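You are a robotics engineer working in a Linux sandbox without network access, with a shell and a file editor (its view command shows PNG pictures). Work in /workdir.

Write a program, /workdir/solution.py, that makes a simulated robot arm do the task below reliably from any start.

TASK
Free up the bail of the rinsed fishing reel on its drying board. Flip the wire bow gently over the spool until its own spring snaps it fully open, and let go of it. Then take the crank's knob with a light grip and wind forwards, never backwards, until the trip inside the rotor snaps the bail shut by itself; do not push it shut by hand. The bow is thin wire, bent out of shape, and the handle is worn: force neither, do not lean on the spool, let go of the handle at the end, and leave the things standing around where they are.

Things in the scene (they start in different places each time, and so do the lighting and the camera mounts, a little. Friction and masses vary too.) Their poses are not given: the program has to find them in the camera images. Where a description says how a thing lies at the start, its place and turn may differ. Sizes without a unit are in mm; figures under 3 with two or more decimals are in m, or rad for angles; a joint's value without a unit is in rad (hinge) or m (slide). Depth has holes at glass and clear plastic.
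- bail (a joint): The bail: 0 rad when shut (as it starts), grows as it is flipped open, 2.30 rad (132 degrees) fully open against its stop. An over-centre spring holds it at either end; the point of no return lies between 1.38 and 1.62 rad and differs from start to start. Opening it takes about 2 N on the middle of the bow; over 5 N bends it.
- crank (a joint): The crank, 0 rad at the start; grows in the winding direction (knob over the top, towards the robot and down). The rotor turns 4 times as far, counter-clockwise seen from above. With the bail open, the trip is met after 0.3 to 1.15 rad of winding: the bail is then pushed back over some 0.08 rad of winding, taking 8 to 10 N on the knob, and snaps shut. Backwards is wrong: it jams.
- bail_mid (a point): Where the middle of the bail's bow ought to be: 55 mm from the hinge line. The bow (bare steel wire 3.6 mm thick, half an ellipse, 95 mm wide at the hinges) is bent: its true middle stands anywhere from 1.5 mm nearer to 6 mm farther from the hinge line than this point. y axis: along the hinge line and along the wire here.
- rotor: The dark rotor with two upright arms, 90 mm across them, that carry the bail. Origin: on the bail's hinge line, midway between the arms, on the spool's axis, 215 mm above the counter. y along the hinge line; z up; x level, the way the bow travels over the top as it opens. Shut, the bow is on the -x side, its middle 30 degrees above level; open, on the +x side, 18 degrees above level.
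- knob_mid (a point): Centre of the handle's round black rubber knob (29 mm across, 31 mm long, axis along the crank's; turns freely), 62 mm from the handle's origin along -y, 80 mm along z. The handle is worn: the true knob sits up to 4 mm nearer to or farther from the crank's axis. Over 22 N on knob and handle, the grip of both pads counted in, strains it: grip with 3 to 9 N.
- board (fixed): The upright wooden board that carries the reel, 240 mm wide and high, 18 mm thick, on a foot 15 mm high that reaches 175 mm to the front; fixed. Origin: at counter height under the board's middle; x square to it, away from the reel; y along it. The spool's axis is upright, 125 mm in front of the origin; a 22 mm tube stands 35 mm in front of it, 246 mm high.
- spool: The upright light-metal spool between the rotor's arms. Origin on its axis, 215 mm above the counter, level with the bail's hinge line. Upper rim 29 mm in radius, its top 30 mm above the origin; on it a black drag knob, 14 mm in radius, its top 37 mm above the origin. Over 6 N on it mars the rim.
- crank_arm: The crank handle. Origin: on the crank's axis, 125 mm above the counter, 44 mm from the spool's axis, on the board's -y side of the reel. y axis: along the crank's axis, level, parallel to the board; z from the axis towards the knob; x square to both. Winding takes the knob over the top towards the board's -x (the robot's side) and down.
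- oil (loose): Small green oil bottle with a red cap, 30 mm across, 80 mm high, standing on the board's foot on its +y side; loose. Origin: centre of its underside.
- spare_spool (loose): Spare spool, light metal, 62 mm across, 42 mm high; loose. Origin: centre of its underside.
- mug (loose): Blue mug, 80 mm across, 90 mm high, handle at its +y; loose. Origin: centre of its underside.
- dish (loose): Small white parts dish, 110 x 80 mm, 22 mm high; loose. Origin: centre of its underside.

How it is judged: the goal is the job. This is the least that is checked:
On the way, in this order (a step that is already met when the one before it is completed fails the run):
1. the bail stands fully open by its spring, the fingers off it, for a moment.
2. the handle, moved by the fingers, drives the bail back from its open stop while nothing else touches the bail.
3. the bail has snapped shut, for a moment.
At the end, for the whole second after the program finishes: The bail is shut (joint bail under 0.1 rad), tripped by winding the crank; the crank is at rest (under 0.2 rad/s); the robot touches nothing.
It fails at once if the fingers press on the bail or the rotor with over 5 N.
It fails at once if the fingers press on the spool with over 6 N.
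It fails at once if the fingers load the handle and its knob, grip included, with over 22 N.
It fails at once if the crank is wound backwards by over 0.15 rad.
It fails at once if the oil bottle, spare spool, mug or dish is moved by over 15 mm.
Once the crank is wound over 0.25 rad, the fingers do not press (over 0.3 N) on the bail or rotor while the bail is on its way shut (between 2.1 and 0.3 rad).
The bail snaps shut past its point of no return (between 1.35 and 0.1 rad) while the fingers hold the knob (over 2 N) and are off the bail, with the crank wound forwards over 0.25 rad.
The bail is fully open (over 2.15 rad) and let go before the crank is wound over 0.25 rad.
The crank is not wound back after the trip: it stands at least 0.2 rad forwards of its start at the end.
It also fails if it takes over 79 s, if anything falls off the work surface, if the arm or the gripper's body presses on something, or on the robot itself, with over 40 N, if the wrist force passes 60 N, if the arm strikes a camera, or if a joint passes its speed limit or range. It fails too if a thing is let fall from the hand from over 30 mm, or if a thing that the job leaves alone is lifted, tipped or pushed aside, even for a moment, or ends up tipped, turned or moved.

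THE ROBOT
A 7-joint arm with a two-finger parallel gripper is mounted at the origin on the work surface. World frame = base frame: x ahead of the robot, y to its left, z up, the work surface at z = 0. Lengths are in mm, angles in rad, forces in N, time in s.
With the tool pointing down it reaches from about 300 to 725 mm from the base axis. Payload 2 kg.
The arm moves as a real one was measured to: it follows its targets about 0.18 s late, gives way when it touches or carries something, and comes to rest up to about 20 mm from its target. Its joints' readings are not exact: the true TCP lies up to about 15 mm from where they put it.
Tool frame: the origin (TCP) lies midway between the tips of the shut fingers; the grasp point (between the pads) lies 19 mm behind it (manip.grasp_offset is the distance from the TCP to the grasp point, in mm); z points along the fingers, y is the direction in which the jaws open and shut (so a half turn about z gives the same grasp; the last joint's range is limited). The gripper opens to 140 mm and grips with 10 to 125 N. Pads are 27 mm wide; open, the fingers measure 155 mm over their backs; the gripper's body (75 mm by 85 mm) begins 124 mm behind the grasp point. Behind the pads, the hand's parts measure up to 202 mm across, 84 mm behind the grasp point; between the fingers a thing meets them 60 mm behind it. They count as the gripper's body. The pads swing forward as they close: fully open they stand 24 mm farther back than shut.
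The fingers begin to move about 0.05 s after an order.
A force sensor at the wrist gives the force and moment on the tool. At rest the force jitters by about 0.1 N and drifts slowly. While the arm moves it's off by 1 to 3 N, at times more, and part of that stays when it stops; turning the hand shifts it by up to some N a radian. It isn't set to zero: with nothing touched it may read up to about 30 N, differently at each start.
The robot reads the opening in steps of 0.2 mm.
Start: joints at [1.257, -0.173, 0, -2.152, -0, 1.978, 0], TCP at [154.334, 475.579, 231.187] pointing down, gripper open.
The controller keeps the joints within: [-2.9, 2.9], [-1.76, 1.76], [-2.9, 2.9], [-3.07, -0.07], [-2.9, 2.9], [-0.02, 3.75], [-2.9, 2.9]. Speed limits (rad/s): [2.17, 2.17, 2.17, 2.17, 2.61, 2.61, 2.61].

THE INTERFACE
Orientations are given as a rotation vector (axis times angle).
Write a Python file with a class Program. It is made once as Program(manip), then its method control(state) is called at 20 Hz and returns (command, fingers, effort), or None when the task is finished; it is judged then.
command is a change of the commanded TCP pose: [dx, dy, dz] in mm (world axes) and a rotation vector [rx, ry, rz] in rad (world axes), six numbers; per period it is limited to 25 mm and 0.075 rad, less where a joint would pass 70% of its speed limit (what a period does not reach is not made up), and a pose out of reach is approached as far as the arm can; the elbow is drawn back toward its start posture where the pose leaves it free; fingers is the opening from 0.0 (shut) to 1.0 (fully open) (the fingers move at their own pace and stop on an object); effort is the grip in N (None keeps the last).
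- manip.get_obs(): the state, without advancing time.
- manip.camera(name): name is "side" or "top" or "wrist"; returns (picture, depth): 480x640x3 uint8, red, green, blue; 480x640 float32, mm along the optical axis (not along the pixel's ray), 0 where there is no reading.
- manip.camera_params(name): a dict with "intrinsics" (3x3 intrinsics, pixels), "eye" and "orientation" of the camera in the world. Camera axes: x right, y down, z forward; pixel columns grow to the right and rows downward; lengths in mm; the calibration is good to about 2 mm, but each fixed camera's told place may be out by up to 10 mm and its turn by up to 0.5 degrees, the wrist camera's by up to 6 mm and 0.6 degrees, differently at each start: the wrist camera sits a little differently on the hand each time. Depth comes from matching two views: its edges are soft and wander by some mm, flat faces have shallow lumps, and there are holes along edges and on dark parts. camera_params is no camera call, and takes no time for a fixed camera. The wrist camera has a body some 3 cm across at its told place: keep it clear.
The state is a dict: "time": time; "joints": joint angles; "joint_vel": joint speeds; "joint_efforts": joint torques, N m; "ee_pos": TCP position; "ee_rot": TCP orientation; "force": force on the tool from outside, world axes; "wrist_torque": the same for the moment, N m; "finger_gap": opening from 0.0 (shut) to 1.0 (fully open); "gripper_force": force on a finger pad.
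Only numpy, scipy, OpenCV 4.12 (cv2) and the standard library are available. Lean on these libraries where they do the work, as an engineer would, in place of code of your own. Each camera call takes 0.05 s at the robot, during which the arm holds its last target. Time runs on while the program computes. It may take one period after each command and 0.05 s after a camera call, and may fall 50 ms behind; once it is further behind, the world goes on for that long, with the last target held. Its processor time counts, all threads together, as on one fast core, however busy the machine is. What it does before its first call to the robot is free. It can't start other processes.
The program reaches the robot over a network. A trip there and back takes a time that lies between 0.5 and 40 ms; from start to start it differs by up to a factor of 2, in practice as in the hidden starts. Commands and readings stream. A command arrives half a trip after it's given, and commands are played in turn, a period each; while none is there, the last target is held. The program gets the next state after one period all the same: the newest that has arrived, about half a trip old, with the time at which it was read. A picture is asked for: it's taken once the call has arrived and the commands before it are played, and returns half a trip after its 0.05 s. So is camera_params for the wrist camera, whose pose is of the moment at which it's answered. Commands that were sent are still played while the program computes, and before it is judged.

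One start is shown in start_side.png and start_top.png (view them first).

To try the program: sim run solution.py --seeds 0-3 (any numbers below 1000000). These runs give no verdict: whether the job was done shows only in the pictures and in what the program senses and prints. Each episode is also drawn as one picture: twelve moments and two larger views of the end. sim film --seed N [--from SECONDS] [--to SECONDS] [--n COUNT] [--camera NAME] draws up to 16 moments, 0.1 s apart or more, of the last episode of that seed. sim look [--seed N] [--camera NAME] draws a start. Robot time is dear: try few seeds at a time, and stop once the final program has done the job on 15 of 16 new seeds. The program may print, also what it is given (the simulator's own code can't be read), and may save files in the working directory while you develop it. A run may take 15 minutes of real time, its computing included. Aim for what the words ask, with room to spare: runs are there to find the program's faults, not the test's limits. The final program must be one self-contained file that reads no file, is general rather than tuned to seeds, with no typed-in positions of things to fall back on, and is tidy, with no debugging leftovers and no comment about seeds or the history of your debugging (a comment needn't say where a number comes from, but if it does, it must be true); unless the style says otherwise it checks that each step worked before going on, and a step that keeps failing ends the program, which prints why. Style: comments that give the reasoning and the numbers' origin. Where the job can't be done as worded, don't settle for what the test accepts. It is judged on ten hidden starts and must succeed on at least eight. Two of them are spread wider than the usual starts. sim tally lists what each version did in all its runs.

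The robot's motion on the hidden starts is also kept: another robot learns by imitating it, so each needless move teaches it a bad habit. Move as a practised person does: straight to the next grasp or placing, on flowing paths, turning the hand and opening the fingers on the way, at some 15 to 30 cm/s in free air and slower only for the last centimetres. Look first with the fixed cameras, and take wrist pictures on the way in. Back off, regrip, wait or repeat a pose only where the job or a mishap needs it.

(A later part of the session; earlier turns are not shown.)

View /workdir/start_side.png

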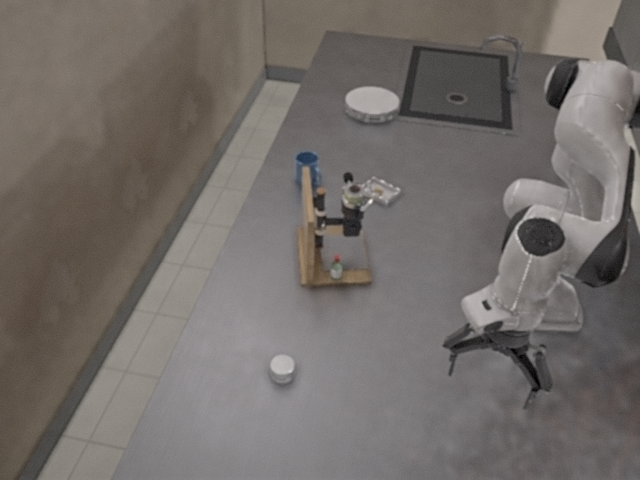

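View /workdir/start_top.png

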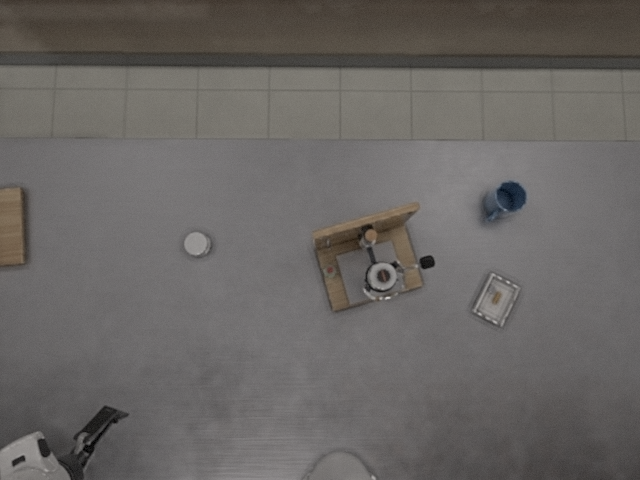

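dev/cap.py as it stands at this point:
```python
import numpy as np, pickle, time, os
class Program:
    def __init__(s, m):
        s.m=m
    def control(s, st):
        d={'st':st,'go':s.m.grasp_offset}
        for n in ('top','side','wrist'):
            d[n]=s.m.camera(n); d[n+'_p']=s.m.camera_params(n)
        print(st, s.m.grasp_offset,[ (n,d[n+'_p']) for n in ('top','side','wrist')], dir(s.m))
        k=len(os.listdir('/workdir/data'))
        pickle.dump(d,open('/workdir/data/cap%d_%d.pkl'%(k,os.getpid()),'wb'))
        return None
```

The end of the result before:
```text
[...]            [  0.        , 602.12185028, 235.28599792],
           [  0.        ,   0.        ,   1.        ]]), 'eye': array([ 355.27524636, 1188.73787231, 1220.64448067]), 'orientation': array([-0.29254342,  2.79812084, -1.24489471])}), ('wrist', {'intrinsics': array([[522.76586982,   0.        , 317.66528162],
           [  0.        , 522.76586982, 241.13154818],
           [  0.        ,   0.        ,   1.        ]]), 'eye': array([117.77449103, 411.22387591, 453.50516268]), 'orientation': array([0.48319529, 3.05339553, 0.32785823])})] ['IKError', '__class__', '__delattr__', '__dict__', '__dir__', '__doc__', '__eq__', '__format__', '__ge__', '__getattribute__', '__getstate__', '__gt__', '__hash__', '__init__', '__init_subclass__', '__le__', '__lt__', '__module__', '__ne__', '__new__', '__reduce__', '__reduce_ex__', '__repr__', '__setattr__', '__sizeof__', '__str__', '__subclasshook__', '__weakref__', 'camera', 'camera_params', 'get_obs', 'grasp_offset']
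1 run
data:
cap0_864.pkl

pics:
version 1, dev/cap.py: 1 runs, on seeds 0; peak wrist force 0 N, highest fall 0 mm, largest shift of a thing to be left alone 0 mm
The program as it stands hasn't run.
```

```bash
cd /workdir; sim run dev/cap.py --seeds 1-7 | grep -v '^  ' ; ls -t data pics; sim look --seed 0 --camera wrist; ls -R . | head -50
```

```text
seed 1: ran (1.57 s)
seed 2: ran (1.58 s)
seed 3: ran (1.55 s)
seed 4: ran (1.57 s)
seed 5: ran (1.55 s)
seed 6: ran (1.57 s)
seed 7: ran (1.61 s)
7 run
data:
cap7_1619.pkl
cap6_1622.pkl
cap5_1616.pkl
cap4_1040.pkl
cap3_1035.pkl
cap2_1039.pkl
cap1_1038.pkl
cap0_864.pkl

pics:
picture: /workdir/pics/look_1.png
.:
data
dev
pics
start_side.png
start_top.png

./data:
cap0_864.pkl
cap1_1038.pkl
cap2_1039.pkl
cap3_1035.pkl
cap4_1040.pkl
cap5_1616.pkl
cap6_1622.pkl
cap7_1619.pkl

./dev:
cap.py

./pics:
look_1.png
```

```bash
cd /workdir; cat > dev/v1.py <<'E'
import pickle,glob,numpy as np,cv2
from scipy.spatial.transform import Rotation as R
def cloud(d,p):
    K=p['intrinsics'];v,u=np.mgrid[:480,:640]
    P=np.stack([(u-K[0,2])/K[0,0]*d,(v-K[1,2])/K[1,1]*d,d],-1)
    return P@R.from_rotvec(p['orientation']).as_matrix().T+p['eye']
rows=[];full=[]
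for f in sorted(glob.glob('data/cap*')):
    D=pickle.load(open(f,'rb'))
    row=[]
    for n in('top','side'):
        im,d=D[n];p=D[n+'_p'];P=cloud(d,p)
        if n=='top':
            m=(d>0)&(P[...,2]>200)&(P[...,2]<260)&(P[...,0]>350)&(P[...,0]<850)&(abs(P[...,1])<300)
            c=np.median(P[m],0)-[40,0,60];print(f,c,p['eye'],D['side_p']['eye'])
        q=R.from_rotvec(p['orientation']).inv().apply(c-p['eye']);uv=(p['intrinsics']@q/q[2])[:2].astype(int)
        sl=np.s_[uv[1]-80:uv[1]+80,uv[0]-80:uv[0]+80]
        z=cv2.applyColorMap(np.clip(P[...,2]/270*255,0,255).astype(np.uint8),cv2.COLORMAP_TURBO);z[d==0]=0
        row+=[cv2.resize(im[sl][...,::-1],None,fx=3,fy=3,interpolation=cv2.INTER_CUBIC),cv2.resize(z[sl],None,fx=3,fy=3,interpolation=0)]
    rows.append(np.hstack(row));full.append(D['top'][0][...,::-1])
cv2.imwrite('pics/a.png',np.vstack(rows[:4]));cv2.imwrite('pics/b.png',np.vstack(rows[4:]))
cv2.imwrite('pics/c.png',np.vstack([np.hstack(full[i:i+3]) for i in (0,3,5)]))
E
python3 dev/v1.py
```

View /workdir/pics/a.png

View /workdir/pics/c.png

View /workdir/pics/look_1.png

```text
data/cap0_864.pkl [634.91711592  54.79728727 178.84610808] [ 456.71875255   22.97513087 1293.06424639] [ 355.27524636 1188.73787231 1220.64448067]
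data/cap1_1038.pkl [635.26855691  94.70823431 180.30297858] [ 449.20158865   50.10000041 1320.72606531] [ 352.33358338 1209.04641496 1258.00765157]
data/cap2_1039.pkl [593.51834406 -56.11017249 183.21621122] [ 461.76586827   33.5507662  1320.79256421] [ 334.73237229 1216.42669588 1223.22678025]
data/cap3_1035.pkl [594.50625052 164.45148569 173.33077407] [ 434.2656245    35.05761643 1310.9476658 ] [ 354.95353582 1202.65097806 1235.54352916]
data/cap4_1040.pkl [557.31254204  56.35600594 171.15978541] [ 436.14197803   21.37396613 1312.58826811] [ 370.40191148 1174.13064508 1250.19796536]
data/cap5_1616.pkl [597.11891624  79.13826017 172.88174996] [ 446.29585179   45.59522467 1301.4363867 ] [ 335.77802409 1198.9478759  1243.20813748]
data/cap6_1622.pkl [584.63442295 108.46221856 175.78418059] [ 430.056282     23.51654764 1295.99957251] [ 335.85526135 1186.70664731 1243.52071311]
data/cap7_1619.pkl [573.11907345  23.04850275 181.75971125] [ 471.69372251   20.59592149 1306.70653944] [ 353.78584748 1193.05374615 1237.05635865]
```

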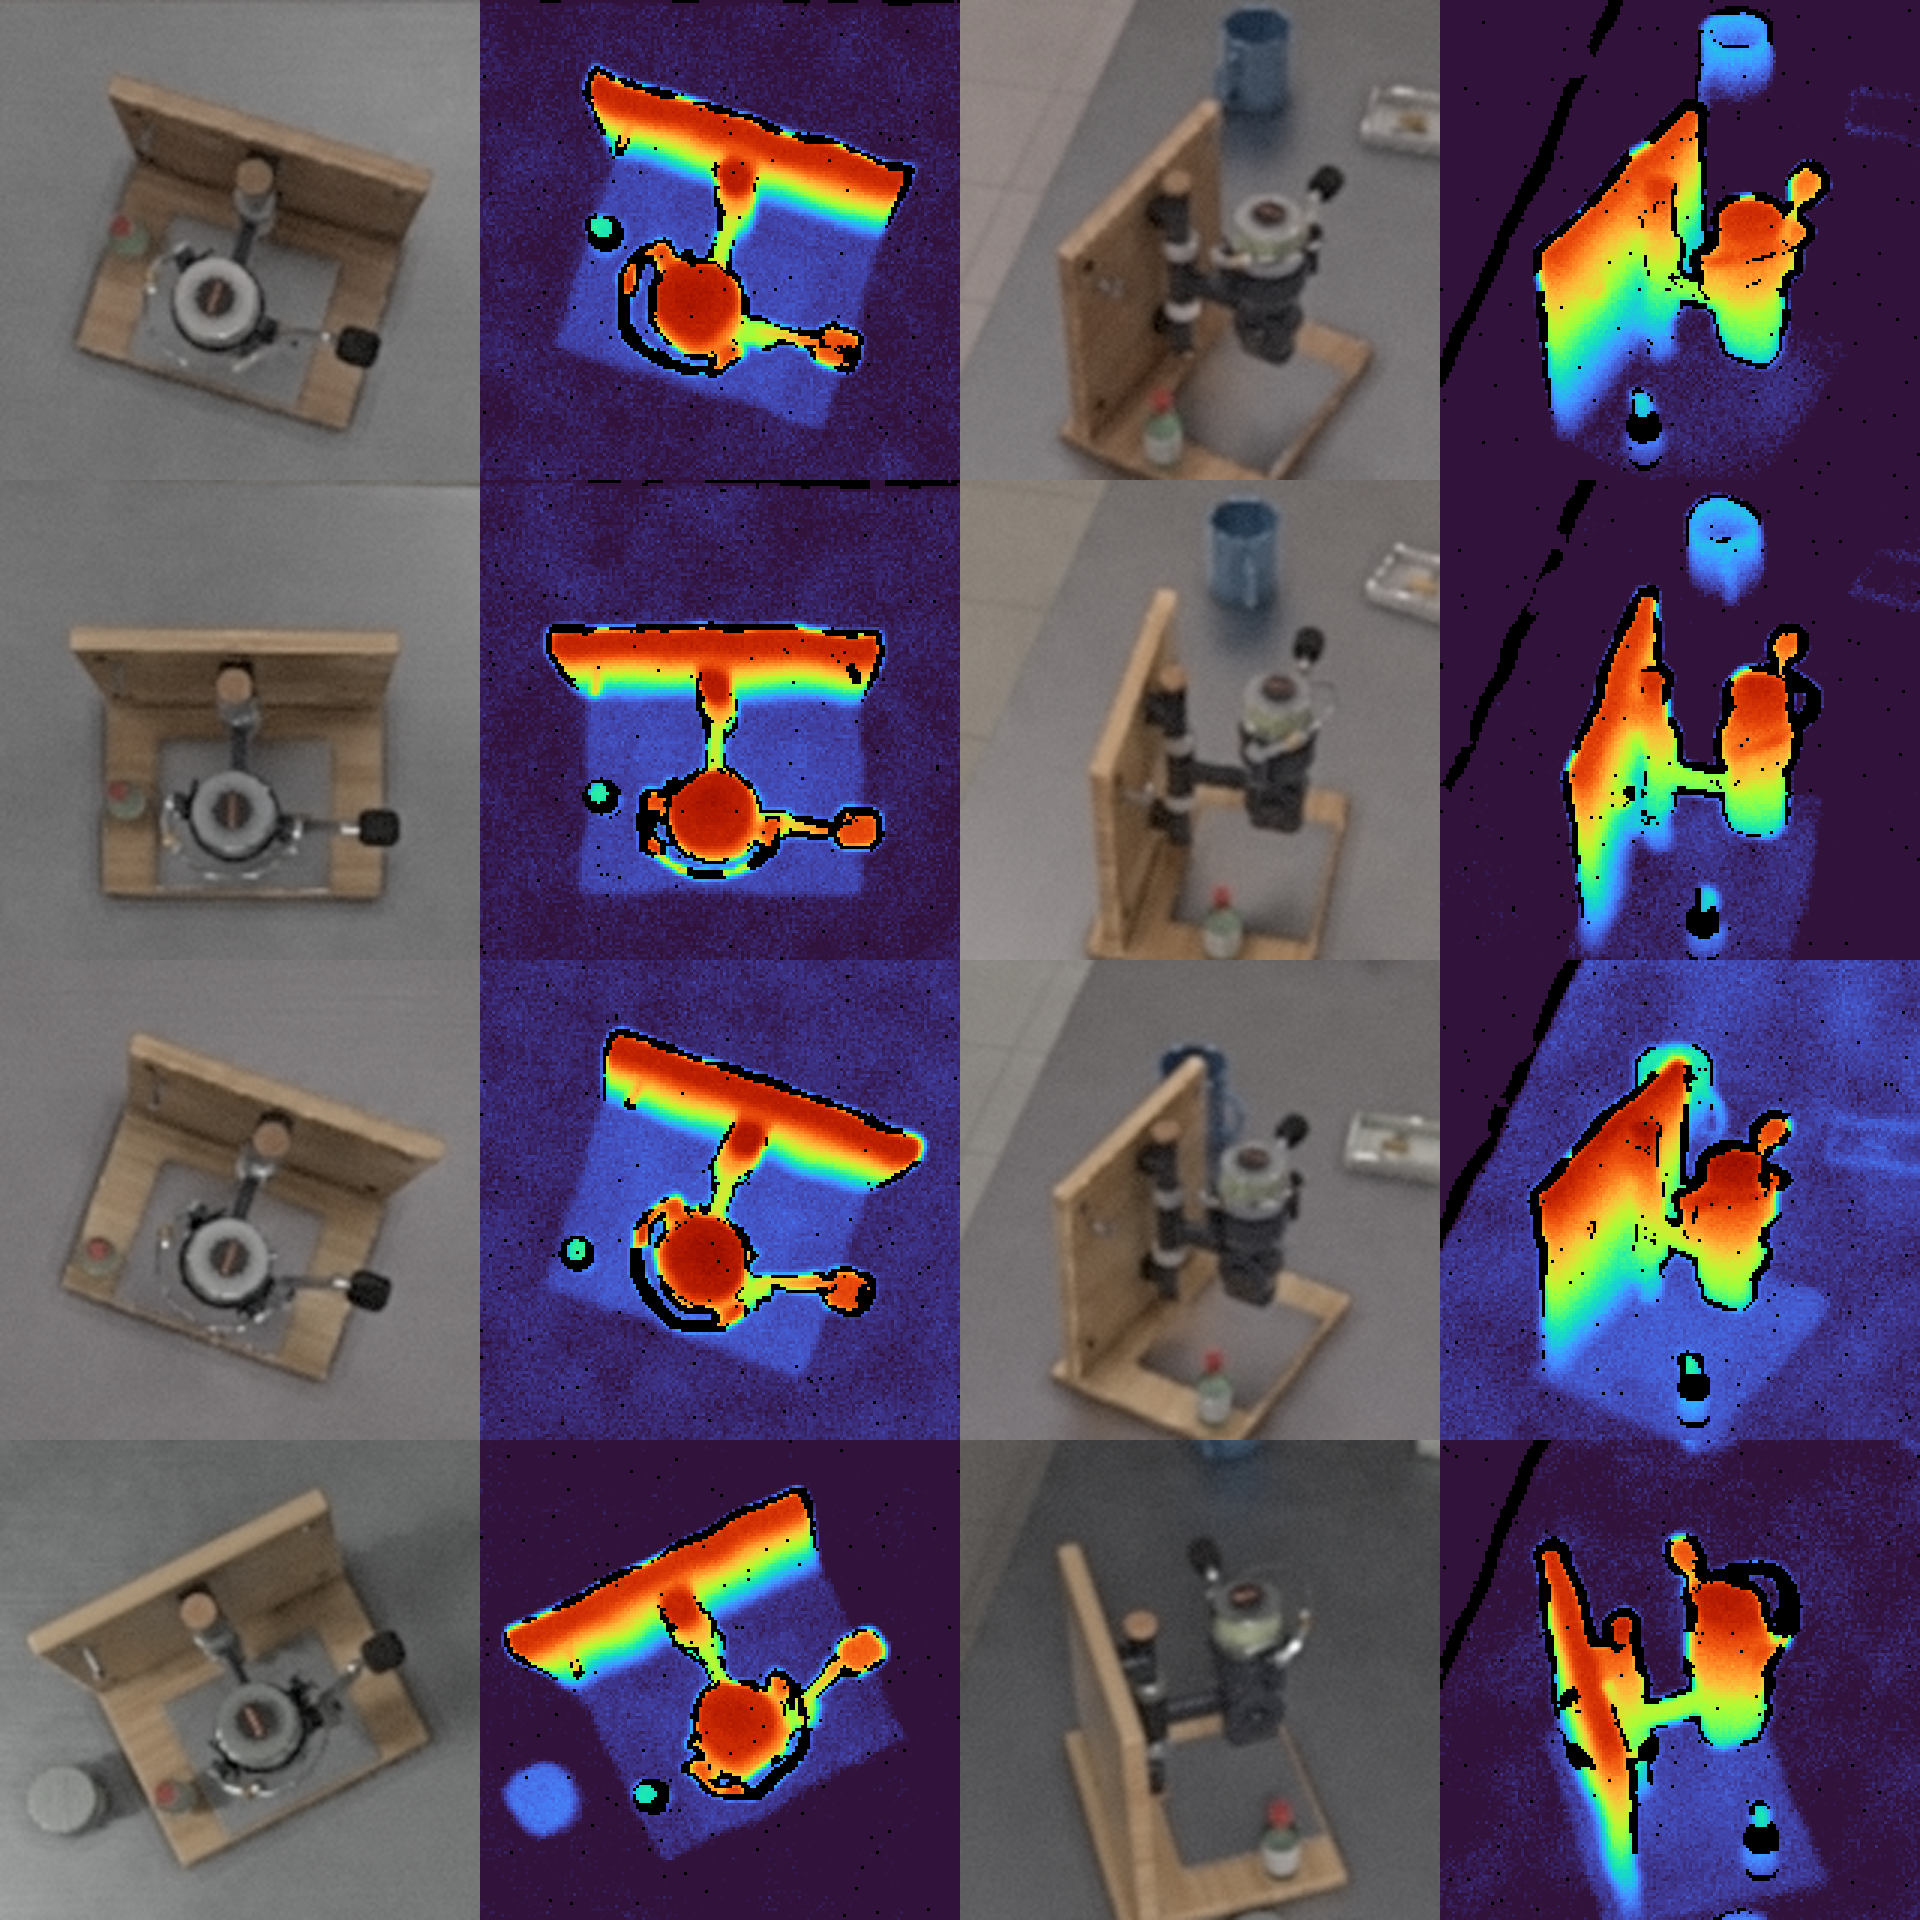

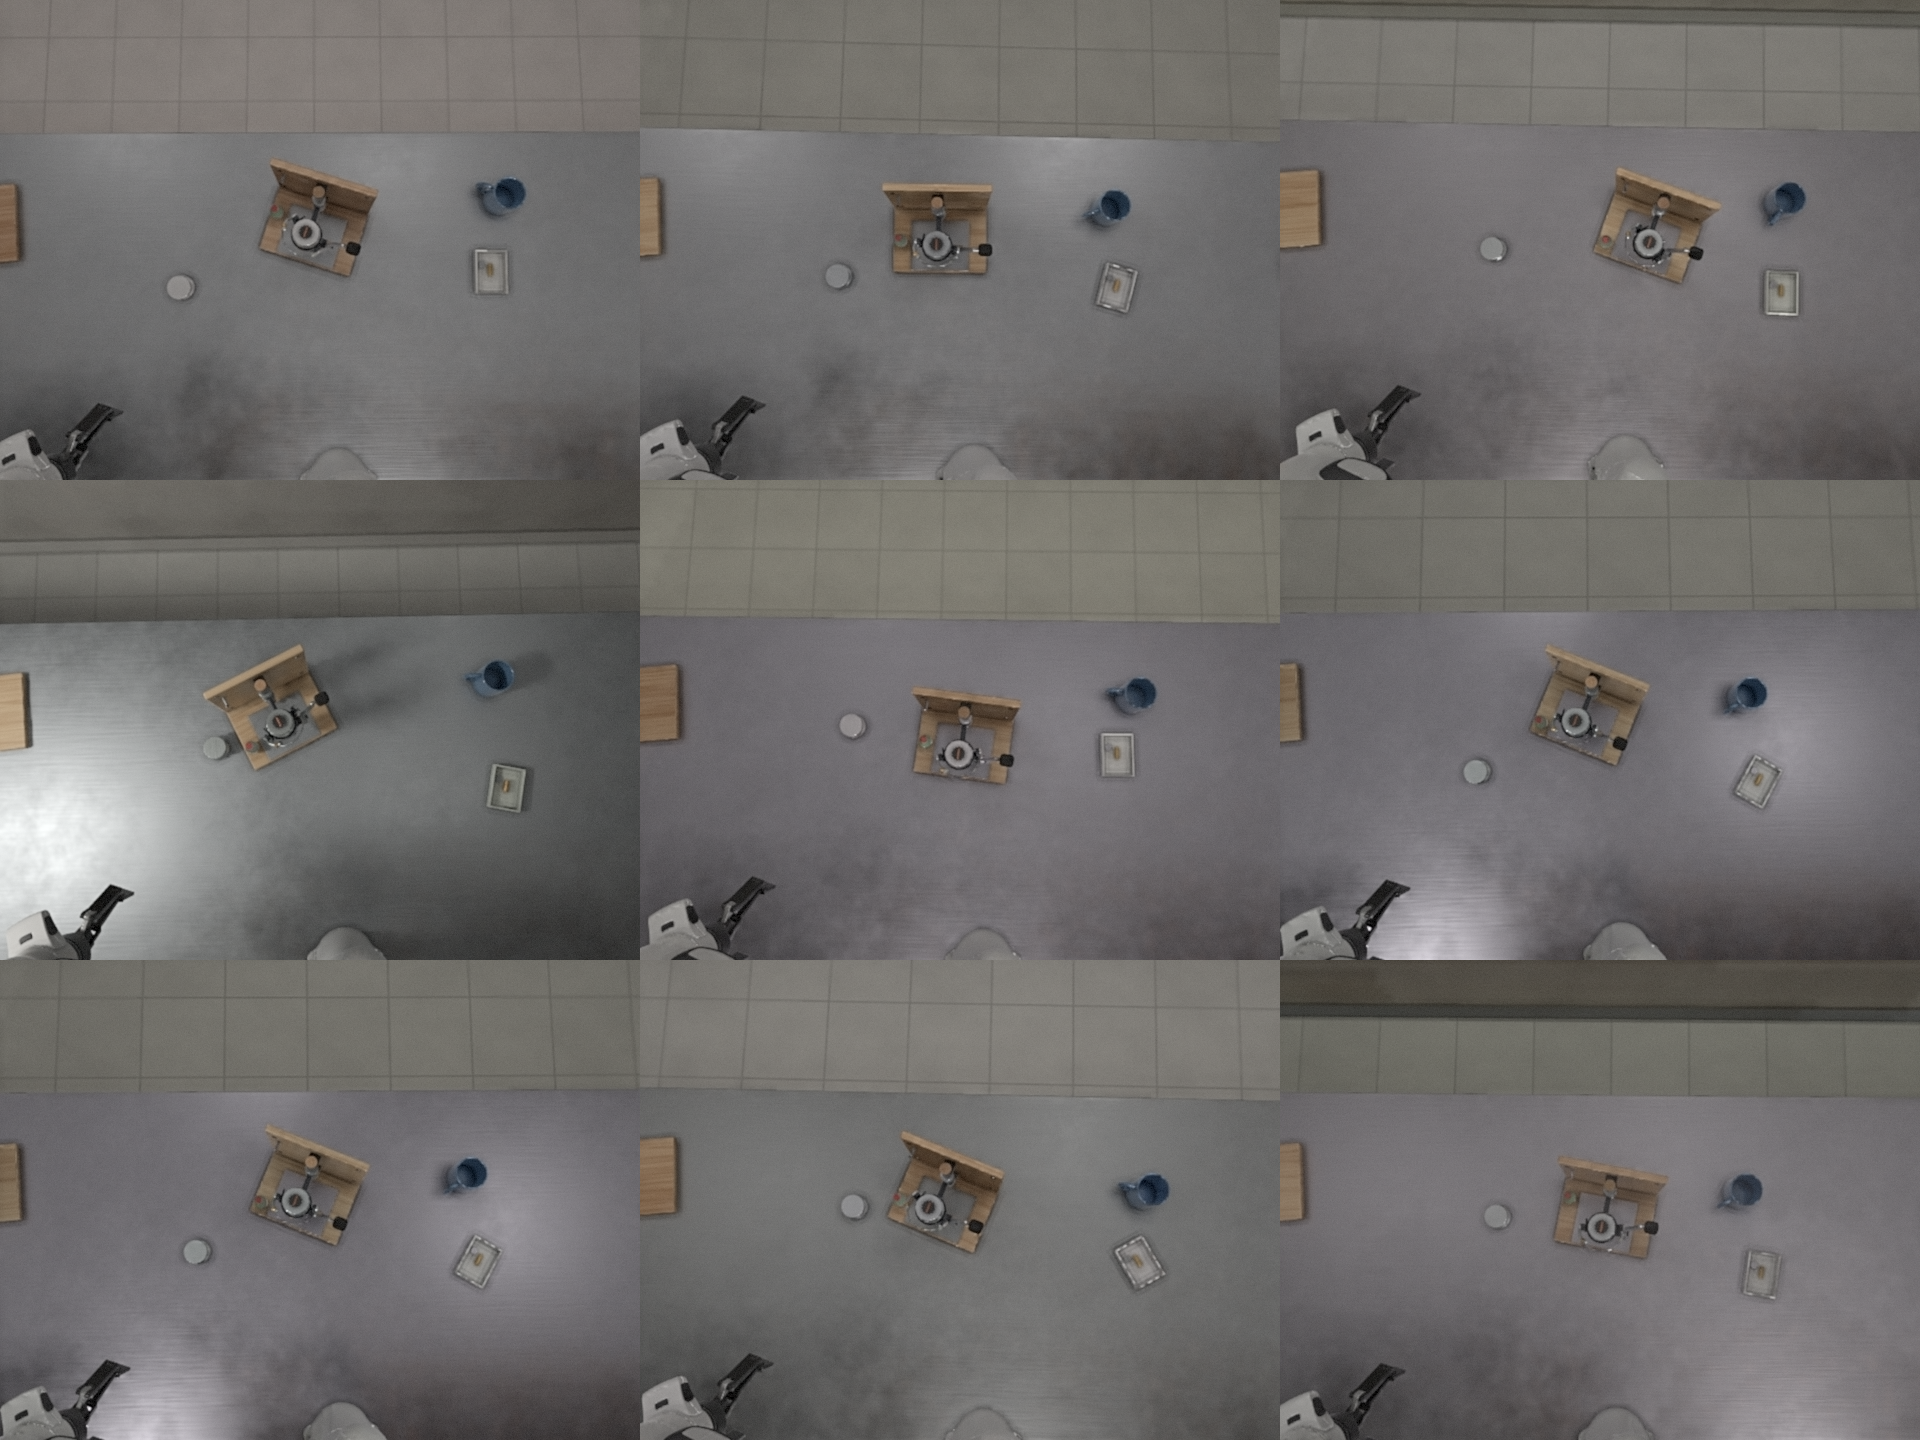

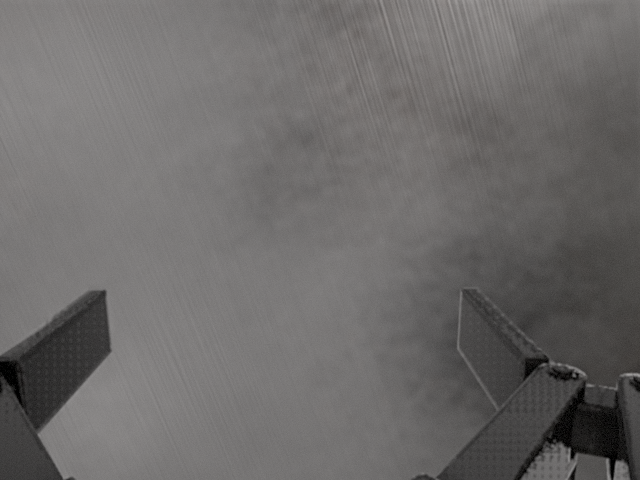

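```bash
cd /workdir; cat > dev/kin.py <<'E'
import numpy as np
from scipy.spatial.transform import Rotation as R
DH=[(0,333,0),(0,0,-np.pi/2),(0,316,np.pi/2),(82.5,0,np.pi/2),(-82.5,384,-np.pi/2),(0,0,np.pi/2),(88,0,np.pi/2)]
def frames(q):
    T=np.eye(4);out=[]
    for (a,d,al),t in zip(DH,q):
        ca,sa,c,s=np.cos(al),np.sin(al),np.cos(t),np.sin(t)
        T=T@np.array([[c,-s,0,a],[s*ca,c*ca,-sa,-d*sa],[s*sa,c*sa,ca,d*ca],[0,0,0,1]]);out.append(T)
    return out
E
cat > dev/v2.py <<'E'
import sys;sys.path.insert(0,'dev')
from kin import *
import pickle,glob,cv2
np.set_printoptions(precision=2,suppress=True,linewidth=150)
def cloud(d,p):
    K=p['intrinsics'];v,u=np.mgrid[:480,:640]
    P=np.stack([(u-K[0,2])/K[0,0]*d,(v-K[1,2])/K[1,1]*d,d],-1)
    return P@R.from_rotvec(p['orientation']).as_matrix().T+p['eye']
for f in sorted(glob.glob('data/cap*')):
    D=pickle.load(open(f,'rb'));st=D['st']
    T=frames(st['joints'])[-1];Rt=R.from_rotvec(st['ee_rot']).as_matrix()
    print('tcp in j7',T[:3,:3].T@(st['ee_pos']-T[:3,3]),R.from_matrix(T[:3,:3].T@Rt).as_rotvec(),st['ee_pos'])
    p=D['wrist_p'];print('  cam in tool',Rt.T@(p['eye']-st['ee_pos']),R.from_matrix(Rt.T@R.from_rotvec(p['orientation']).as_matrix()).as_euler('ZYX',degrees=True),p['intrinsics'][[0,0,1],[0,2,2]])
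    im,d=D['wrist'];P=cloud(d,p);m=d>350
    A=np.c_[P[m][:,:2]-P[m][:,:2].mean(0),np.ones(m.sum())];c=np.linalg.lstsq(A,P[m][:,2],rcond=None)[0];print('  table',np.degrees(c[:2]),c[2],np.std(A@c-P[m][:,2]))
    Q=(P-st['ee_pos'])@Rt
    for s in(1,-1):
        k=(d>0)&(d<300)&(Q[...,2]>-60)&(Q[...,2]<-35)&(Q[...,1]*s>0)
        k2=(d>0)&(d<300)&(Q[...,2]>-60)&(Q[...,1]*s>0)&(abs(Q[...,1])<90)
        print('  pad',np.percentile(Q[k],[3,50,97],axis=0).T.ravel(),np.percentile(Q[k2][:,2],[95,99]))
z=cv2.applyColorMap(np.clip((d-100)/200*255,0,255).astype(np.uint8),cv2.COLORMAP_TURBO);z[d==0]=0
cv2.imwrite('pics/a.png',cv2.resize(np.vstack([im[240:,:,::-1],z[240:]]),None,fx=2.5,fy=2.5,interpolation=cv2.INTER_CUBIC))
E
python3 dev/v2.py
```

View /workdir/pics/a.png

```text
tcp in j7 [ -0.    -0.   350.87] [ 0. -0. -0.] [154.21 475.19 227.86]
  cam in tool [ -73.55  -14.91 -225.17] [-90.     0.03 -12.62] [522.77 317.67 241.13]
  table [1.35 0.8 ] 9.316644707396797 2.429161303211516
  pad [-10.34  -0.18  15.83  67.71  68.43  77.45 -59.34 -48.62 -35.96] [-28.47 -10.67]
  pad [-10.6   -0.72  18.01 -82.15 -71.86 -71.21 -59.49 -49.29 -35.95] [-24.17   1.86]
tcp in j7 [  0.    -0.   350.87] [ 0. -0. -0.] [154.21 475.19 227.86]
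  cam in tool [ -73.56  -14.93 -225.18] [-90.     0.03 -12.62] [522.77 317.67 241.13]
  table [0.63 0.89] 5.29518410093386 2.2645274137081843
  pad [-10.08   0.57  15.9   68.71  69.39  78.03 -59.42 -48.68 -36.01] [-23.74  -1.45]
  pad [ -8.88   0.16  17.28 -82.5  -71.54 -70.96 -59.28 -48.34 -35.75] [-22.29   2.87]
tcp in j7 [ -0.    -0.   350.87] [ 0. -0. -0.] [154.21 475.19 227.86]
  cam in tool [ -73.55  -14.92 -225.18] [-90.     0.03 -12.62] [522.77 317.67 241.13]
  table [1.17 0.89] 11.082341735461432 1.7859934825918953
  pad [-14.04  -3.89  11.7   69.06  69.81  76.58 -59.32 -48.45 -36.07] [-28.53  -9.24]
  pad [-14.25  -4.88  12.03 -79.23 -70.1  -69.6  -59.36 -48.45 -35.86] [-25.56   1.85]
tcp in j7 [  0.    -0.   350.87] [ 0.  0. -0.] [154.21 475.19 227.86]
  cam in tool [ -73.55  -14.92 -225.18] [-90.     0.03 -12.62] [522.77 317.67 241.13]
  table [1.03 0.93] 8.783582510395286 2.097876601997967
  pad [-11.14  -0.47  14.55  73.33  74.13  81.18 -59.34 -48.81 -36.04] [-28.55 -16.87]
  pad [-11.62  -2.84  13.72 -73.88 -66.18 -65.56 -59.39 -48.84 -35.87] [-18.23  13.75]
tcp in j7 [  0.    -0.   350.87] [ 0.  0. -0.] [154.21 475.19 227.86]
  cam in tool [ -73.55  -14.92 -225.17] [-90.     0.03 -12.62] [522.77 317.67 241.13]
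  table [1.01 1.  ] 3.1255501894851943 2.677341216038027
  pad [-14.66  -4.24  10.77  69.13  69.87  77.13 -59.28 -48.59 -35.95] [-23.18  -3.8 ]
  pad [-15.67  -5.86  11.18 -79.73 -70.48 -69.95 -59.41 -48.62 -35.86] [-16.75  17.65]
tcp in j7 [ -0.    -0.   350.87] [0. 0. 0.] [154.21 475.19 227.86]
  cam in tool [ -73.55  -14.92 -225.18] [-90.     0.03 -12.62] [522.77 317.67 241.13]
  table [0.84 0.84] 6.9532643074539555 2.3722411334823983
  pad [-18.73  -8.27   7.09  67.54  68.31  75.04 -59.38 -48.55 -35.79] [-24.91   3.22]
  pad [-18.08  -7.83   9.33 -81.45 -71.52 -70.98 -59.4  -48.98 -35.96] [-21.36  13.09]
tcp in j7 [ -0.    -0.   350.87] [0. 0. 0.] [154.21 475.19 227.85]
  cam in tool [ -73.55  -14.93 -225.18] [-90.     0.03 -12.63] [522.77 317.67 241.13]
  table [0.85 1.22] 9.071322531828425 2.241780383731386
  pad [-12.87  -1.9   12.76  70.65  71.58  79.1  -59.4  -48.16 -35.93] [-28.26 -13.23]
  pad [-13.59  -4.31  13.31 -79.95 -68.9  -68.21 -59.37 -48.28 -35.86] [-22.58   3.35]
tcp in j7 [ -0.    -0.   350.87] [0. 0. 0.] [154.22 475.19 227.86]
  cam in tool [ -73.55  -14.92 -225.17] [-90.     0.03 -12.62] [522.77 317.67 241.13]
  table [1.09 0.94] 13.08459796943047 1.9565315981203624
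  pad [-13.15  -2.91  13.09  67.42  68.07  77.17 -59.32 -48.53 -35.87] [-28.28  -3.24]
  pad [-13.67  -4.21  12.92 -79.17 -71.89 -71.21 -59.46 -49.41 -36.  ] [-28.4   -2.37]
```

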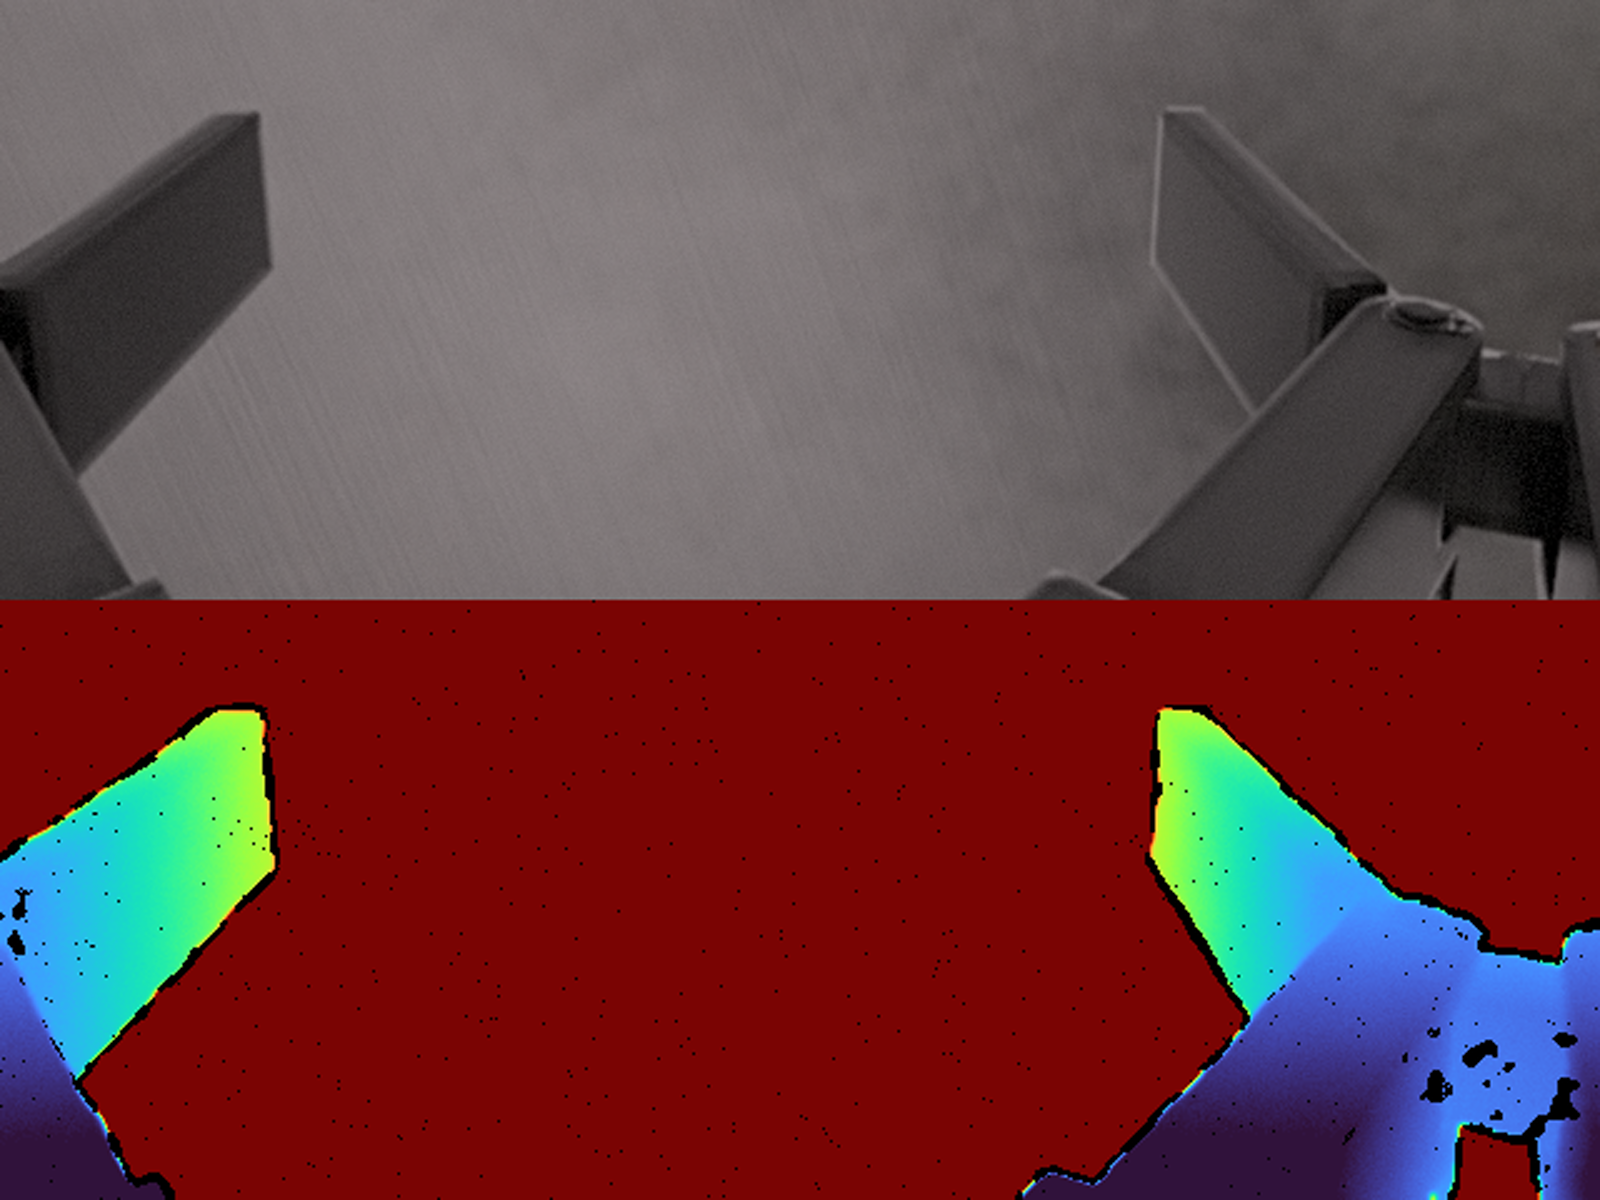

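```bash
cd /workdir; cat > dev/coarse.py <<'E'
import numpy as np, cv2
from scipy.spatial.transform import Rotation as R
def cloud(d,K):
    v,u=np.mgrid[:480,:640].astype(np.float32)
    return np.stack([(u-K[0,2])/K[0,0]*d,(v-K[1,2])/K[1,1]*d,d],-1)
def Rz(a): return R.from_rotvec([0,0,a]).as_matrix()
def coarse(d,p):
    P=(cloud(d,p['intrinsics'])@R.from_rotvec(p['orientation']).as_matrix().T+p['eye'])[d>0]
    P=P[(P[:,0]>280)&(P[:,0]<950)&(abs(P[:,1])<450)]
    T=P[abs(P[:,2])<30][::7];A=np.c_[T[:,:2],np.ones(len(T))];k=np.ones(len(T),bool)
    for t in(8,5,4):
        c=np.linalg.lstsq(A[k],T[k,2],rcond=None)[0];k=abs(A@c-T[:,2])<t
    P[:,2]-=P[:,:2]@c[:2]+c[2]
    H=P[(P[:,2]>228)&(P[:,2]<265)][:,:2]
    best=(0,)
    for a in np.radians(np.arange(-70,70,1.)):
        s=H@[np.cos(a),np.sin(a)];ss=np.sort(s);n=np.searchsorted(ss,ss+20)-np.arange(len(ss));i=n.argmax()
        if n[i]>best[0]:best=(n[i],a,ss[i]+10)
    _,a,s0=best;B=H[abs(H@[np.cos(a),np.sin(a)]-s0)<16];o=B.mean(0)
    n=np.linalg.svd(B-o,full_matrices=False)[2][1];n*=np.sign(n[0]);yaw=np.arctan2(n[1],n[0])
    s=o-125*n
    for _ in range(5): s=H[np.linalg.norm(H-s,axis=1)<36].mean(0)
    Q=(P-[*s,0])@Rz(yaw)
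    Kn=Q[(abs(Q[:,1]+106)<14)&(Q[:,2]>140)&(abs(Q[:,0])<100)]
    kx=np.median(Kn[:,0])
    r=np.hypot(Q[:,0],Q[:,1]);A=Q[(r>38)&(r<52)&(Q[:,2]>205)&(Q[:,2]<232)]
    ro=np.angle(-np.mean(np.exp(2j*np.arctan2(A[:,1],A[:,0]))))/2
    return dict(s=s,yaw=yaw,crank=np.arcsin(-kx/80),rot=ro,chk=(o-s)@Rz(yaw)[:2,:2],kz=np.median(Kn[:,2]),n=len(A))
if __name__=='__main__':
    import pickle,glob
    np.set_printoptions(precision=1,suppress=True)
    for f in sorted(glob.glob('data/cap*')):
        D=pickle.load(open(f,'rb'));r=coarse(D['top'][1],D['top_p'])
        print(r['s'],np.degrees([r['yaw'],r['rot'],r['crank']]),r['chk'],r['kz'],r['n'])
E
python3 dev/coarse.py
cat > dev/ik.py <<'E'
import sys;sys.path.insert(0,'dev')
from kin import *
q0=np.array([1.257,-.173,0,-2.152,0,1.978,0])
LO=np.array([-2.9,-1.76,-2.9,-3.07,-2.9,-.02,-2.9]);HI=np.array([2.9,1.76,2.9,-.07,2.9,3.75,2.9])
def fk(q):
    F=frames(q);p=F[-1][:3,3]+350.87*F[-1][:3,2]
    J=np.array([np.r_[np.cross(T[:3,2],p-T[:3,3])/1000,T[:3,2]] for T in F]).T
    return p,F[-1][:3,:3],J
def go(q,p,Rm,n=60):
    for i in range(n):
        pc,Rc,J=fk(q);e=np.r_[(p-pc)/1000,R.from_matrix(Rm@Rc.T).as_rotvec()]
        e*=min(1,.03/max(np.linalg.norm(e[:3]),1e-9),.08/max(np.linalg.norm(e[3:]),1e-9))
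        Ji=np.linalg.pinv(J);q=np.clip(q+Ji@e+.05*(np.eye(7)-Ji@J)@(q0-q),LO,HI)
    return q,np.linalg.norm(p-fk(q)[0])
def hand(yaw,tilt,lean=0):
    return R.from_euler('ZYX',[yaw,-tilt,lean]).as_matrix()@np.array([[0,1,0],[1,0,0],[0,0,-1.]]).T
if __name__=='__main__':
  np.set_printoptions(precision=2,suppress=True,linewidth=150);r=np.radians
  for s in([480,-80],[480,160],[620,-80],[620,160],[500,100]):
    for yaw in(-55,0,55):
        u=np.array([np.cos(r(yaw)),np.sin(r(yaw)),0]);q=q0
        for e,t in((25,40),(125,-10)):
            q,er=go(q,np.r_[s,215]+48*(-np.cos(r(e))*u+[0,0,np.sin(r(e))]),hand(r(yaw),r(t)));print('bail',s,yaw,t,q,round(er))
    for yaw in(-30,0,30):
        Rb=R.from_rotvec([0,0,r(yaw)]);q=q0
        for c,t in((0,0),(85,30),(85,45)):
            H=hand(r(yaw),r(t));q,er=go(q,np.r_[s,125]+Rb.apply([-80*np.sin(r(c)),-106,80*np.cos(r(c))])+19*H[:,2],H)
            if t:print('crank',s,yaw,t,q,round(er),frames(q)[4][:3,3].round())
E
python3 dev/ik.py
```

```text
[582.5  71.3] [-17.8 -34.8  -2.3] [124.1   1.7] 212.29495079857466 47
[559.6  97.4] [ 0.2 -7.   7.8] [123.   -1.3] 218.2986039166015 60
[544.8 -38.1] [-18.8 -32.  -11.5] [123.7  -0.8] 212.43079037538575 52
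[556.2 147.8] [26.3 30.  -6.5] [124.8   3.8] 216.02602505267848 51
[489.9  63.8] [-7.2 23.3 -1.6] [124.4  -0.2] 213.72322583412029 54
[553.8  98.8] [-22.8   8.    7.3] [123.4   5.8] 219.68201078580813 64
[539.9 127.5] [-20.8 -22.1  -2.8] [124.2   0.5] 215.0436408777948 52
[512.2  34.4] [-10.1  15.  -14.2] [122.8   2.2] 212.2912747165115 57
bail [480, -80] -55 40 [ 0.59 -0.57 -0.26 -2.66 -0.96  2.06  0.26] 0
bail [480, -80] -55 -10 [ 0.56 -0.04 -0.82 -1.91  0.08  1.75 -0.89] 0
bail [480, -80] 0 40 [ 0.31 -1.18 -0.79 -3.01 -1.    2.54 -1.21] 0
bail [480, -80] 0 -10 [ 0.53  0.05 -0.69 -1.82  0.01  1.69 -1.73] 0
bail [480, -80] 55 40 [ 0.86 -1.41 -1.26 -2.41 -0.71  1.96 -2.44] 0
bail [480, -80] 55 -10 [ 1.52 -0.54 -1.29 -1.95 -0.62  1.62 -2.14] 0
crank [480, -80] -30 30 [ 0.09 -0.92 -0.68 -3.07 -1.24  2.58 -0.54] 45 [ 149. -109.  415.]
crank [480, -80] -30 45 [-0.8  -1.76 -0.88 -3.07 -1.02  2.21 -1.33] 411 [ -80. -129.  465.]
crank [480, -80] 0 30 [ 0.28 -0.79 -1.16 -2.92 -1.02  2.77 -1.52] 0 [ 158. -190.  375.]
crank [480, -80] 0 45 [ 0.21 -0.47 -1.39 -2.99 -1.34  3.41 -1.42] 0 [ 104. -199.  305.]
crank [480, -80] 30 30 [ 0.79 -1.06 -1.5  -2.52 -0.9   2.4  -2.15] 0 [ 241. -285.  383.]
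crank [480, -80] 30 45 [ 0.67 -1.27 -1.63 -2.59 -0.92  2.53 -2.33] 0 [ 191. -299.  322.]
bail [480, 160] -55 40 [ 0.99 -0.12 -0.15 -2.22 -0.72  1.83  0.52] 0
bail [480, 160] -55 -10 [ 0.77 -0.08 -0.58 -1.97  0.12  1.83 -0.45] 0
bail [480, 160] 0 40 [ 0.73 -0.83 -0.27 -2.92 -0.99  2.54 -0.37] 0
bail [480, 160] 0 -10 [ 0.7   0.1  -0.45 -1.75  0.09  1.68 -1.34] 0
bail [480, 160] 55 40 [ 1.02 -1.18 -1.11 -2.77 -0.73  2.43 -2.01] 0
bail [480, 160] 55 -10 [ 0.84  0.06 -0.44 -1.8  -0.07  1.71 -2.12] 0
crank [480, 160] -30 30 [ 0.68 -0.64 -0.13 -2.98 -0.87  2.41  0.16] 0 [182. 110. 427.]
crank [480, 160] -30 45 [ 0.8  -0.57 -0.02 -3.02 -1.16  2.29  0.6 ] 0 [149. 145. 402.]
crank [480, 160] 0 30 [ 0.43 -0.71 -0.52 -3.07 -1.1   2.81 -0.64] 7 [191. -17. 396.]
crank [480, 160] 0 45 [ 0.55 -0.86 -0.81 -3.07 -2.05  2.73  0.04] 64 [186. -51. 393.]
crank [480, 160] 30 30 [ 0.83 -0.66 -1.15 -2.87 -0.82  2.85 -1.67] 0 [250. -85. 376.]
crank [480, 160] 30 45 [ 0.88 -0.53 -1.5  -2.94 -1.23  3.35 -1.53] 0 [ 209. -123.  304.]
bail [620, -80] -55 40 [ 0.68 -0.14 -0.46 -2.28 -0.93  2.22  0.17] 0
bail [620, -80] -55 -10 [ 0.06  0.46 -0.39 -1.27  0.28  1.56 -0.93] 0
bail [620, -80] 0 40 [ 0.64 -0.56 -0.93 -2.65 -0.93  2.89 -1.09] 0
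bail [620, -80] 0 -10 [ 2.37 -1.03 -1.65 -1.01 -1.01  1.18 -1.29] 0
bail [620, -80] 55 40 [ 1.29 -1.31 -1.39 -2.05 -0.75  2.05 -2.41] 0
bail [620, -80] 55 -10 [ 2.25 -0.94 -1.61 -1.32 -1.03  1.3  -2.1 ] 0
crank [620, -80] -30 30 [ 0.36 -0.29 -0.7  -2.71 -1.14  2.85 -0.35] 0 [ 290. -107.  404.]
crank [620, -80] -30 45 [ 0.7  -0.45 -1.01 -2.77 -2.02  2.64  0.41] 0 [276. -97. 391.]
crank [620, -80] 0 30 [ 0.94 -0.36 -1.44 -2.6  -0.55  2.99 -1.63] 0 [ 298. -181.  375.]
crank [620, -80] 0 45 [ 1.14 -0.31 -1.79 -2.76 -0.63  3.5  -1.66] 0 [ 244. -178.  305.]
crank [620, -80] 30 30 [-0.07  0.2  -0.43 -2.15  0.87  2.44 -2.9 ] 0 [ 422. -216.  423.]
crank [620, -80] 30 45 [ 0.02  0.24 -0.62 -2.21  1.33  2.3  -2.9 ] 0 [ 389. -247.  398.]
bail [620, 160] -55 40 [ 1.    0.2  -0.37 -1.88 -0.68  1.95  0.32] 0
bail [620, 160] -55 -10 [ 0.39  0.41 -0.33 -1.36  0.28  1.65 -0.57] 0
bail [620, 160] 0 40 [ 0.72 -0.34 -0.43 -2.56 -1.02  2.78 -0.43] 0
bail [620, 160] 0 -10 [ 0.29  0.64 -0.12 -0.95  0.11  1.41 -1.38] 0
bail [620, 160] 55 40 [ 1.48 -1.04 -1.38 -2.35 -0.77  2.47 -2.02] 0
bail [620, 160] 55 -10 [ 2.79 -1.02 -1.65 -1.04 -1.09  1.19 -1.81] 0
crank [620, 160] -30 30 [ 0.73 -0.2  -0.38 -2.61 -0.97  2.56  0.09] 0 [317. 112. 424.]
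crank [620, 160] -30 45 [ 0.82 -0.19 -0.34 -2.67 -1.42  2.44  0.6 ] 0 [289. 145. 402.]
crank [620, 160] 0 30 [ 0.59 -0.18 -0.61 -2.69 -0.84  3.03 -0.79] 0 [320.  -8. 388.]
crank [620, 160] 0 45 [ 1.26 -0.54 -1.32 -2.69 -2.16  2.72  0.24] 0 [321. -31. 382.]
crank [620, 160] 30 30 [ 0.56  0.02 -0.55 -2.42  0.86  2.8  -2.84] 0 [399.   7. 406.]
crank [620, 160] 30 45 [ 0.62  0.02 -0.64 -2.46  1.68  2.76 -2.9 ] 0 [389.  -7. 397.]
bail [500, 100] -55 40 [ 0.9  -0.2  -0.18 -2.32 -0.78  1.91  0.46] 0
bail [500, 100] -55 -10 [ 0.69 -0.04 -0.63 -1.92  0.13  1.8  -0.58] 0
bail [500, 100] 0 40 [ 0.62 -0.88 -0.4  -2.94 -1.03  2.6  -0.55] 0
bail [500, 100] 0 -10 [ 0.62  0.13 -0.48 -1.72  0.08  1.66 -1.45] 0
bail [500, 100] 55 40 [ 1.   -1.23 -1.18 -2.67 -0.72  2.33 -2.13] 0
bail [500, 100] 55 -10 [ 2.13 -0.68 -1.47 -1.76 -0.71  1.49 -1.77] 0
crank [500, 100] -30 30 [ 0.54 -0.69 -0.25 -3.02 -0.98  2.48  0.03] 0 [192.  54. 421.]
crank [500, 100] -30 45 [ 0.67 -0.68 -0.2  -3.07 -1.36  2.35  0.51] 17 [168.  86. 405.]
crank [500, 100] 0 30 [ 0.35 -0.65 -0.67 -3.03 -1.1   2.88 -0.86] 0 [197. -63. 386.]
crank [500, 100] 0 45 [ 0.53 -0.83 -1.08 -3.06 -2.19  2.81 -0.09] 0 [180. -94. 361.]
crank [500, 100] 30 30 [ 0.88 -0.73 -1.31 -2.77 -0.82  2.77 -1.82] 0 [ 266. -133.  377.]
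crank [500, 100] 30 45 [ 0.88 -0.88 -1.62 -2.84 -1.21  3.03 -1.76] 0 [ 220. -165.  305.]
```

```bash
cd /workdir; cat > dev/exp1.py <<'E'
import sys;sys.path.insert(0,'/workdir/dev')
import numpy as np, pickle, os
from scipy.spatial.transform import Rotation as R
from coarse import coarse
r=np.radians
def hand(yaw,tilt,lean=0):
    return R.from_euler('ZYX',[yaw,-tilt,lean])*R.from_matrix([[0,1,0],[1,0,0],[0,0,-1.]])
class Program:
    def __init__(s,m):
        s.m=m;s.g=s.run();s.log=[];s.pics=[];s.f=1.;s.e=5.
    def control(s,st):
        s.st=st
        try: c=next(s.g)
        except StopIteration:
            pickle.dump((s.log,s.pics,s.c),open('/workdir/data/exp1_%d.pkl'%s.c['s'][0],'wb'));return None
        s.log.append(dict(st,cp=s.p.copy(),cr=s.R.as_rotvec(),f=s.f));return c,s.f,s.e
    def pic(s,tag):
        im,d=s.m.camera('wrist');o=s.m.get_obs();p=s.m.camera_params('wrist');o2=s.m.get_obs()
        s.pics.append(dict(tag=tag,im=im,d=d,p=p,st0=s.st,st=o,st2=o2))
    def move(s,p,Rm,T,hold=0):
        p0,R0=s.p,s.R;w=(Rm*R0.inv()).as_rotvec();n=int(T*20)
        for i in range(1,n+1+hold):
            u=min(i/n,1);u=u*u*(3-2*u);pn=p0+u*(p-p0);Rn=R.from_rotvec(u*w)*R0
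            c=np.r_[pn-s.p,(Rn*s.R.inv()).as_rotvec()];s.p,s.R=pn,Rn;yield c
    def run(s):
        s.p=s.st['ee_pos'].copy();s.R=R.from_rotvec(s.st['ee_rot'])
        im,d=s.m.camera('top');c=s.c=coarse(d,s.m.camera_params('top'));s.pic('open')
        print(c)
        yaw=c['yaw']+c['rot'];u=np.array([np.cos(yaw),np.sin(yaw),0]);O=np.r_[c['s'],215];Z=np.array([0,0,1.])
        s.f=0.
        arc=lambda e,rad:O+rad*(-np.cos(r(e))*u+np.sin(r(e))*Z)
        yield from s.move(arc(50,130),hand(yaw,r(35)),2.5,12);s.pic('far')
        for e,t in((30,35),(60,25),(90,10),(120,-5)):
            yield from s.move(arc(e,88),hand(yaw,r(t)),1.,12);s.pic('arc%d'%e)
        s.f=.4
        Rb=R.from_rotvec([0,0,c['yaw']]);K=np.r_[c['s'],125]+Rb.apply([-80*np.sin(c['crank']),-106,80*np.cos(c['crank'])])
        H=hand(c['yaw'],0,r(25));z=H.apply([0,0,1])
        yield from s.move(K-90*z,H,1.2,10);s.pic('k90')
        yield from s.move(K-35*z,H,.8,10);s.pic('k35')
        for d in([3,0,0],[0,3,0],[0,0,3],[-3,0,0],[0,-3,0],[0,0,-3]):
            yield from s.move(s.p+d,H,.1,8)
E
sim run dev/exp1.py --seeds 0-1; ls data pics
```

```text
seed 0: ran (17.8 s)
  peaks (forces smoothed over 0.04 s; joint_speed as a share of its limit): {'wrist_N': 1.33, 'joint_speed': 0.54}
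  printed:
    {'s': array([582.51000741,  71.2771068 ]), 'yaw': np.float64(-0.3100939146953576), 'crank': np.float64(-0.04097272553925474), 'rot': np.float64(-0.6077307034463462), 'chk': array([124.07873   ,   1.73510505]), 'kz': np.float64(212.29495079857466), 'n': 47}
seed 1: ran (17.8 s)
  peaks (forces smoothed over 0.04 s; joint_speed as a share of its limit): {'wrist_N': 1.74, 'joint_speed': 0.58}
  printed:
    {'s': array([556.23535804, 147.84729284]), 'yaw': np.float64(0.45885641139975497), 'crank': np.float64(-0.11318963247792355), 'rot': np.float64(0.5227790295616372), 'chk': array([124.77739815,   3.80399309]), 'kz': np.float64(216.02602505267848), 'n': 51}
seed 0 drawn, picture: /workdir/pics/film_10_0.png
seed 1 drawn, picture: /workdir/pics/film_10_1.png
2 run
data:
cap0_864.pkl
cap1_1038.pkl
cap2_1039.pkl
cap3_1035.pkl
cap4_1040.pkl
cap5_1616.pkl
cap6_1622.pkl
cap7_1619.pkl
exp1_556.pkl
exp1_582.pkl

pics:
a.png
b.png
c.png
film_10_0.png
film_10_1.png
look_1.png
```

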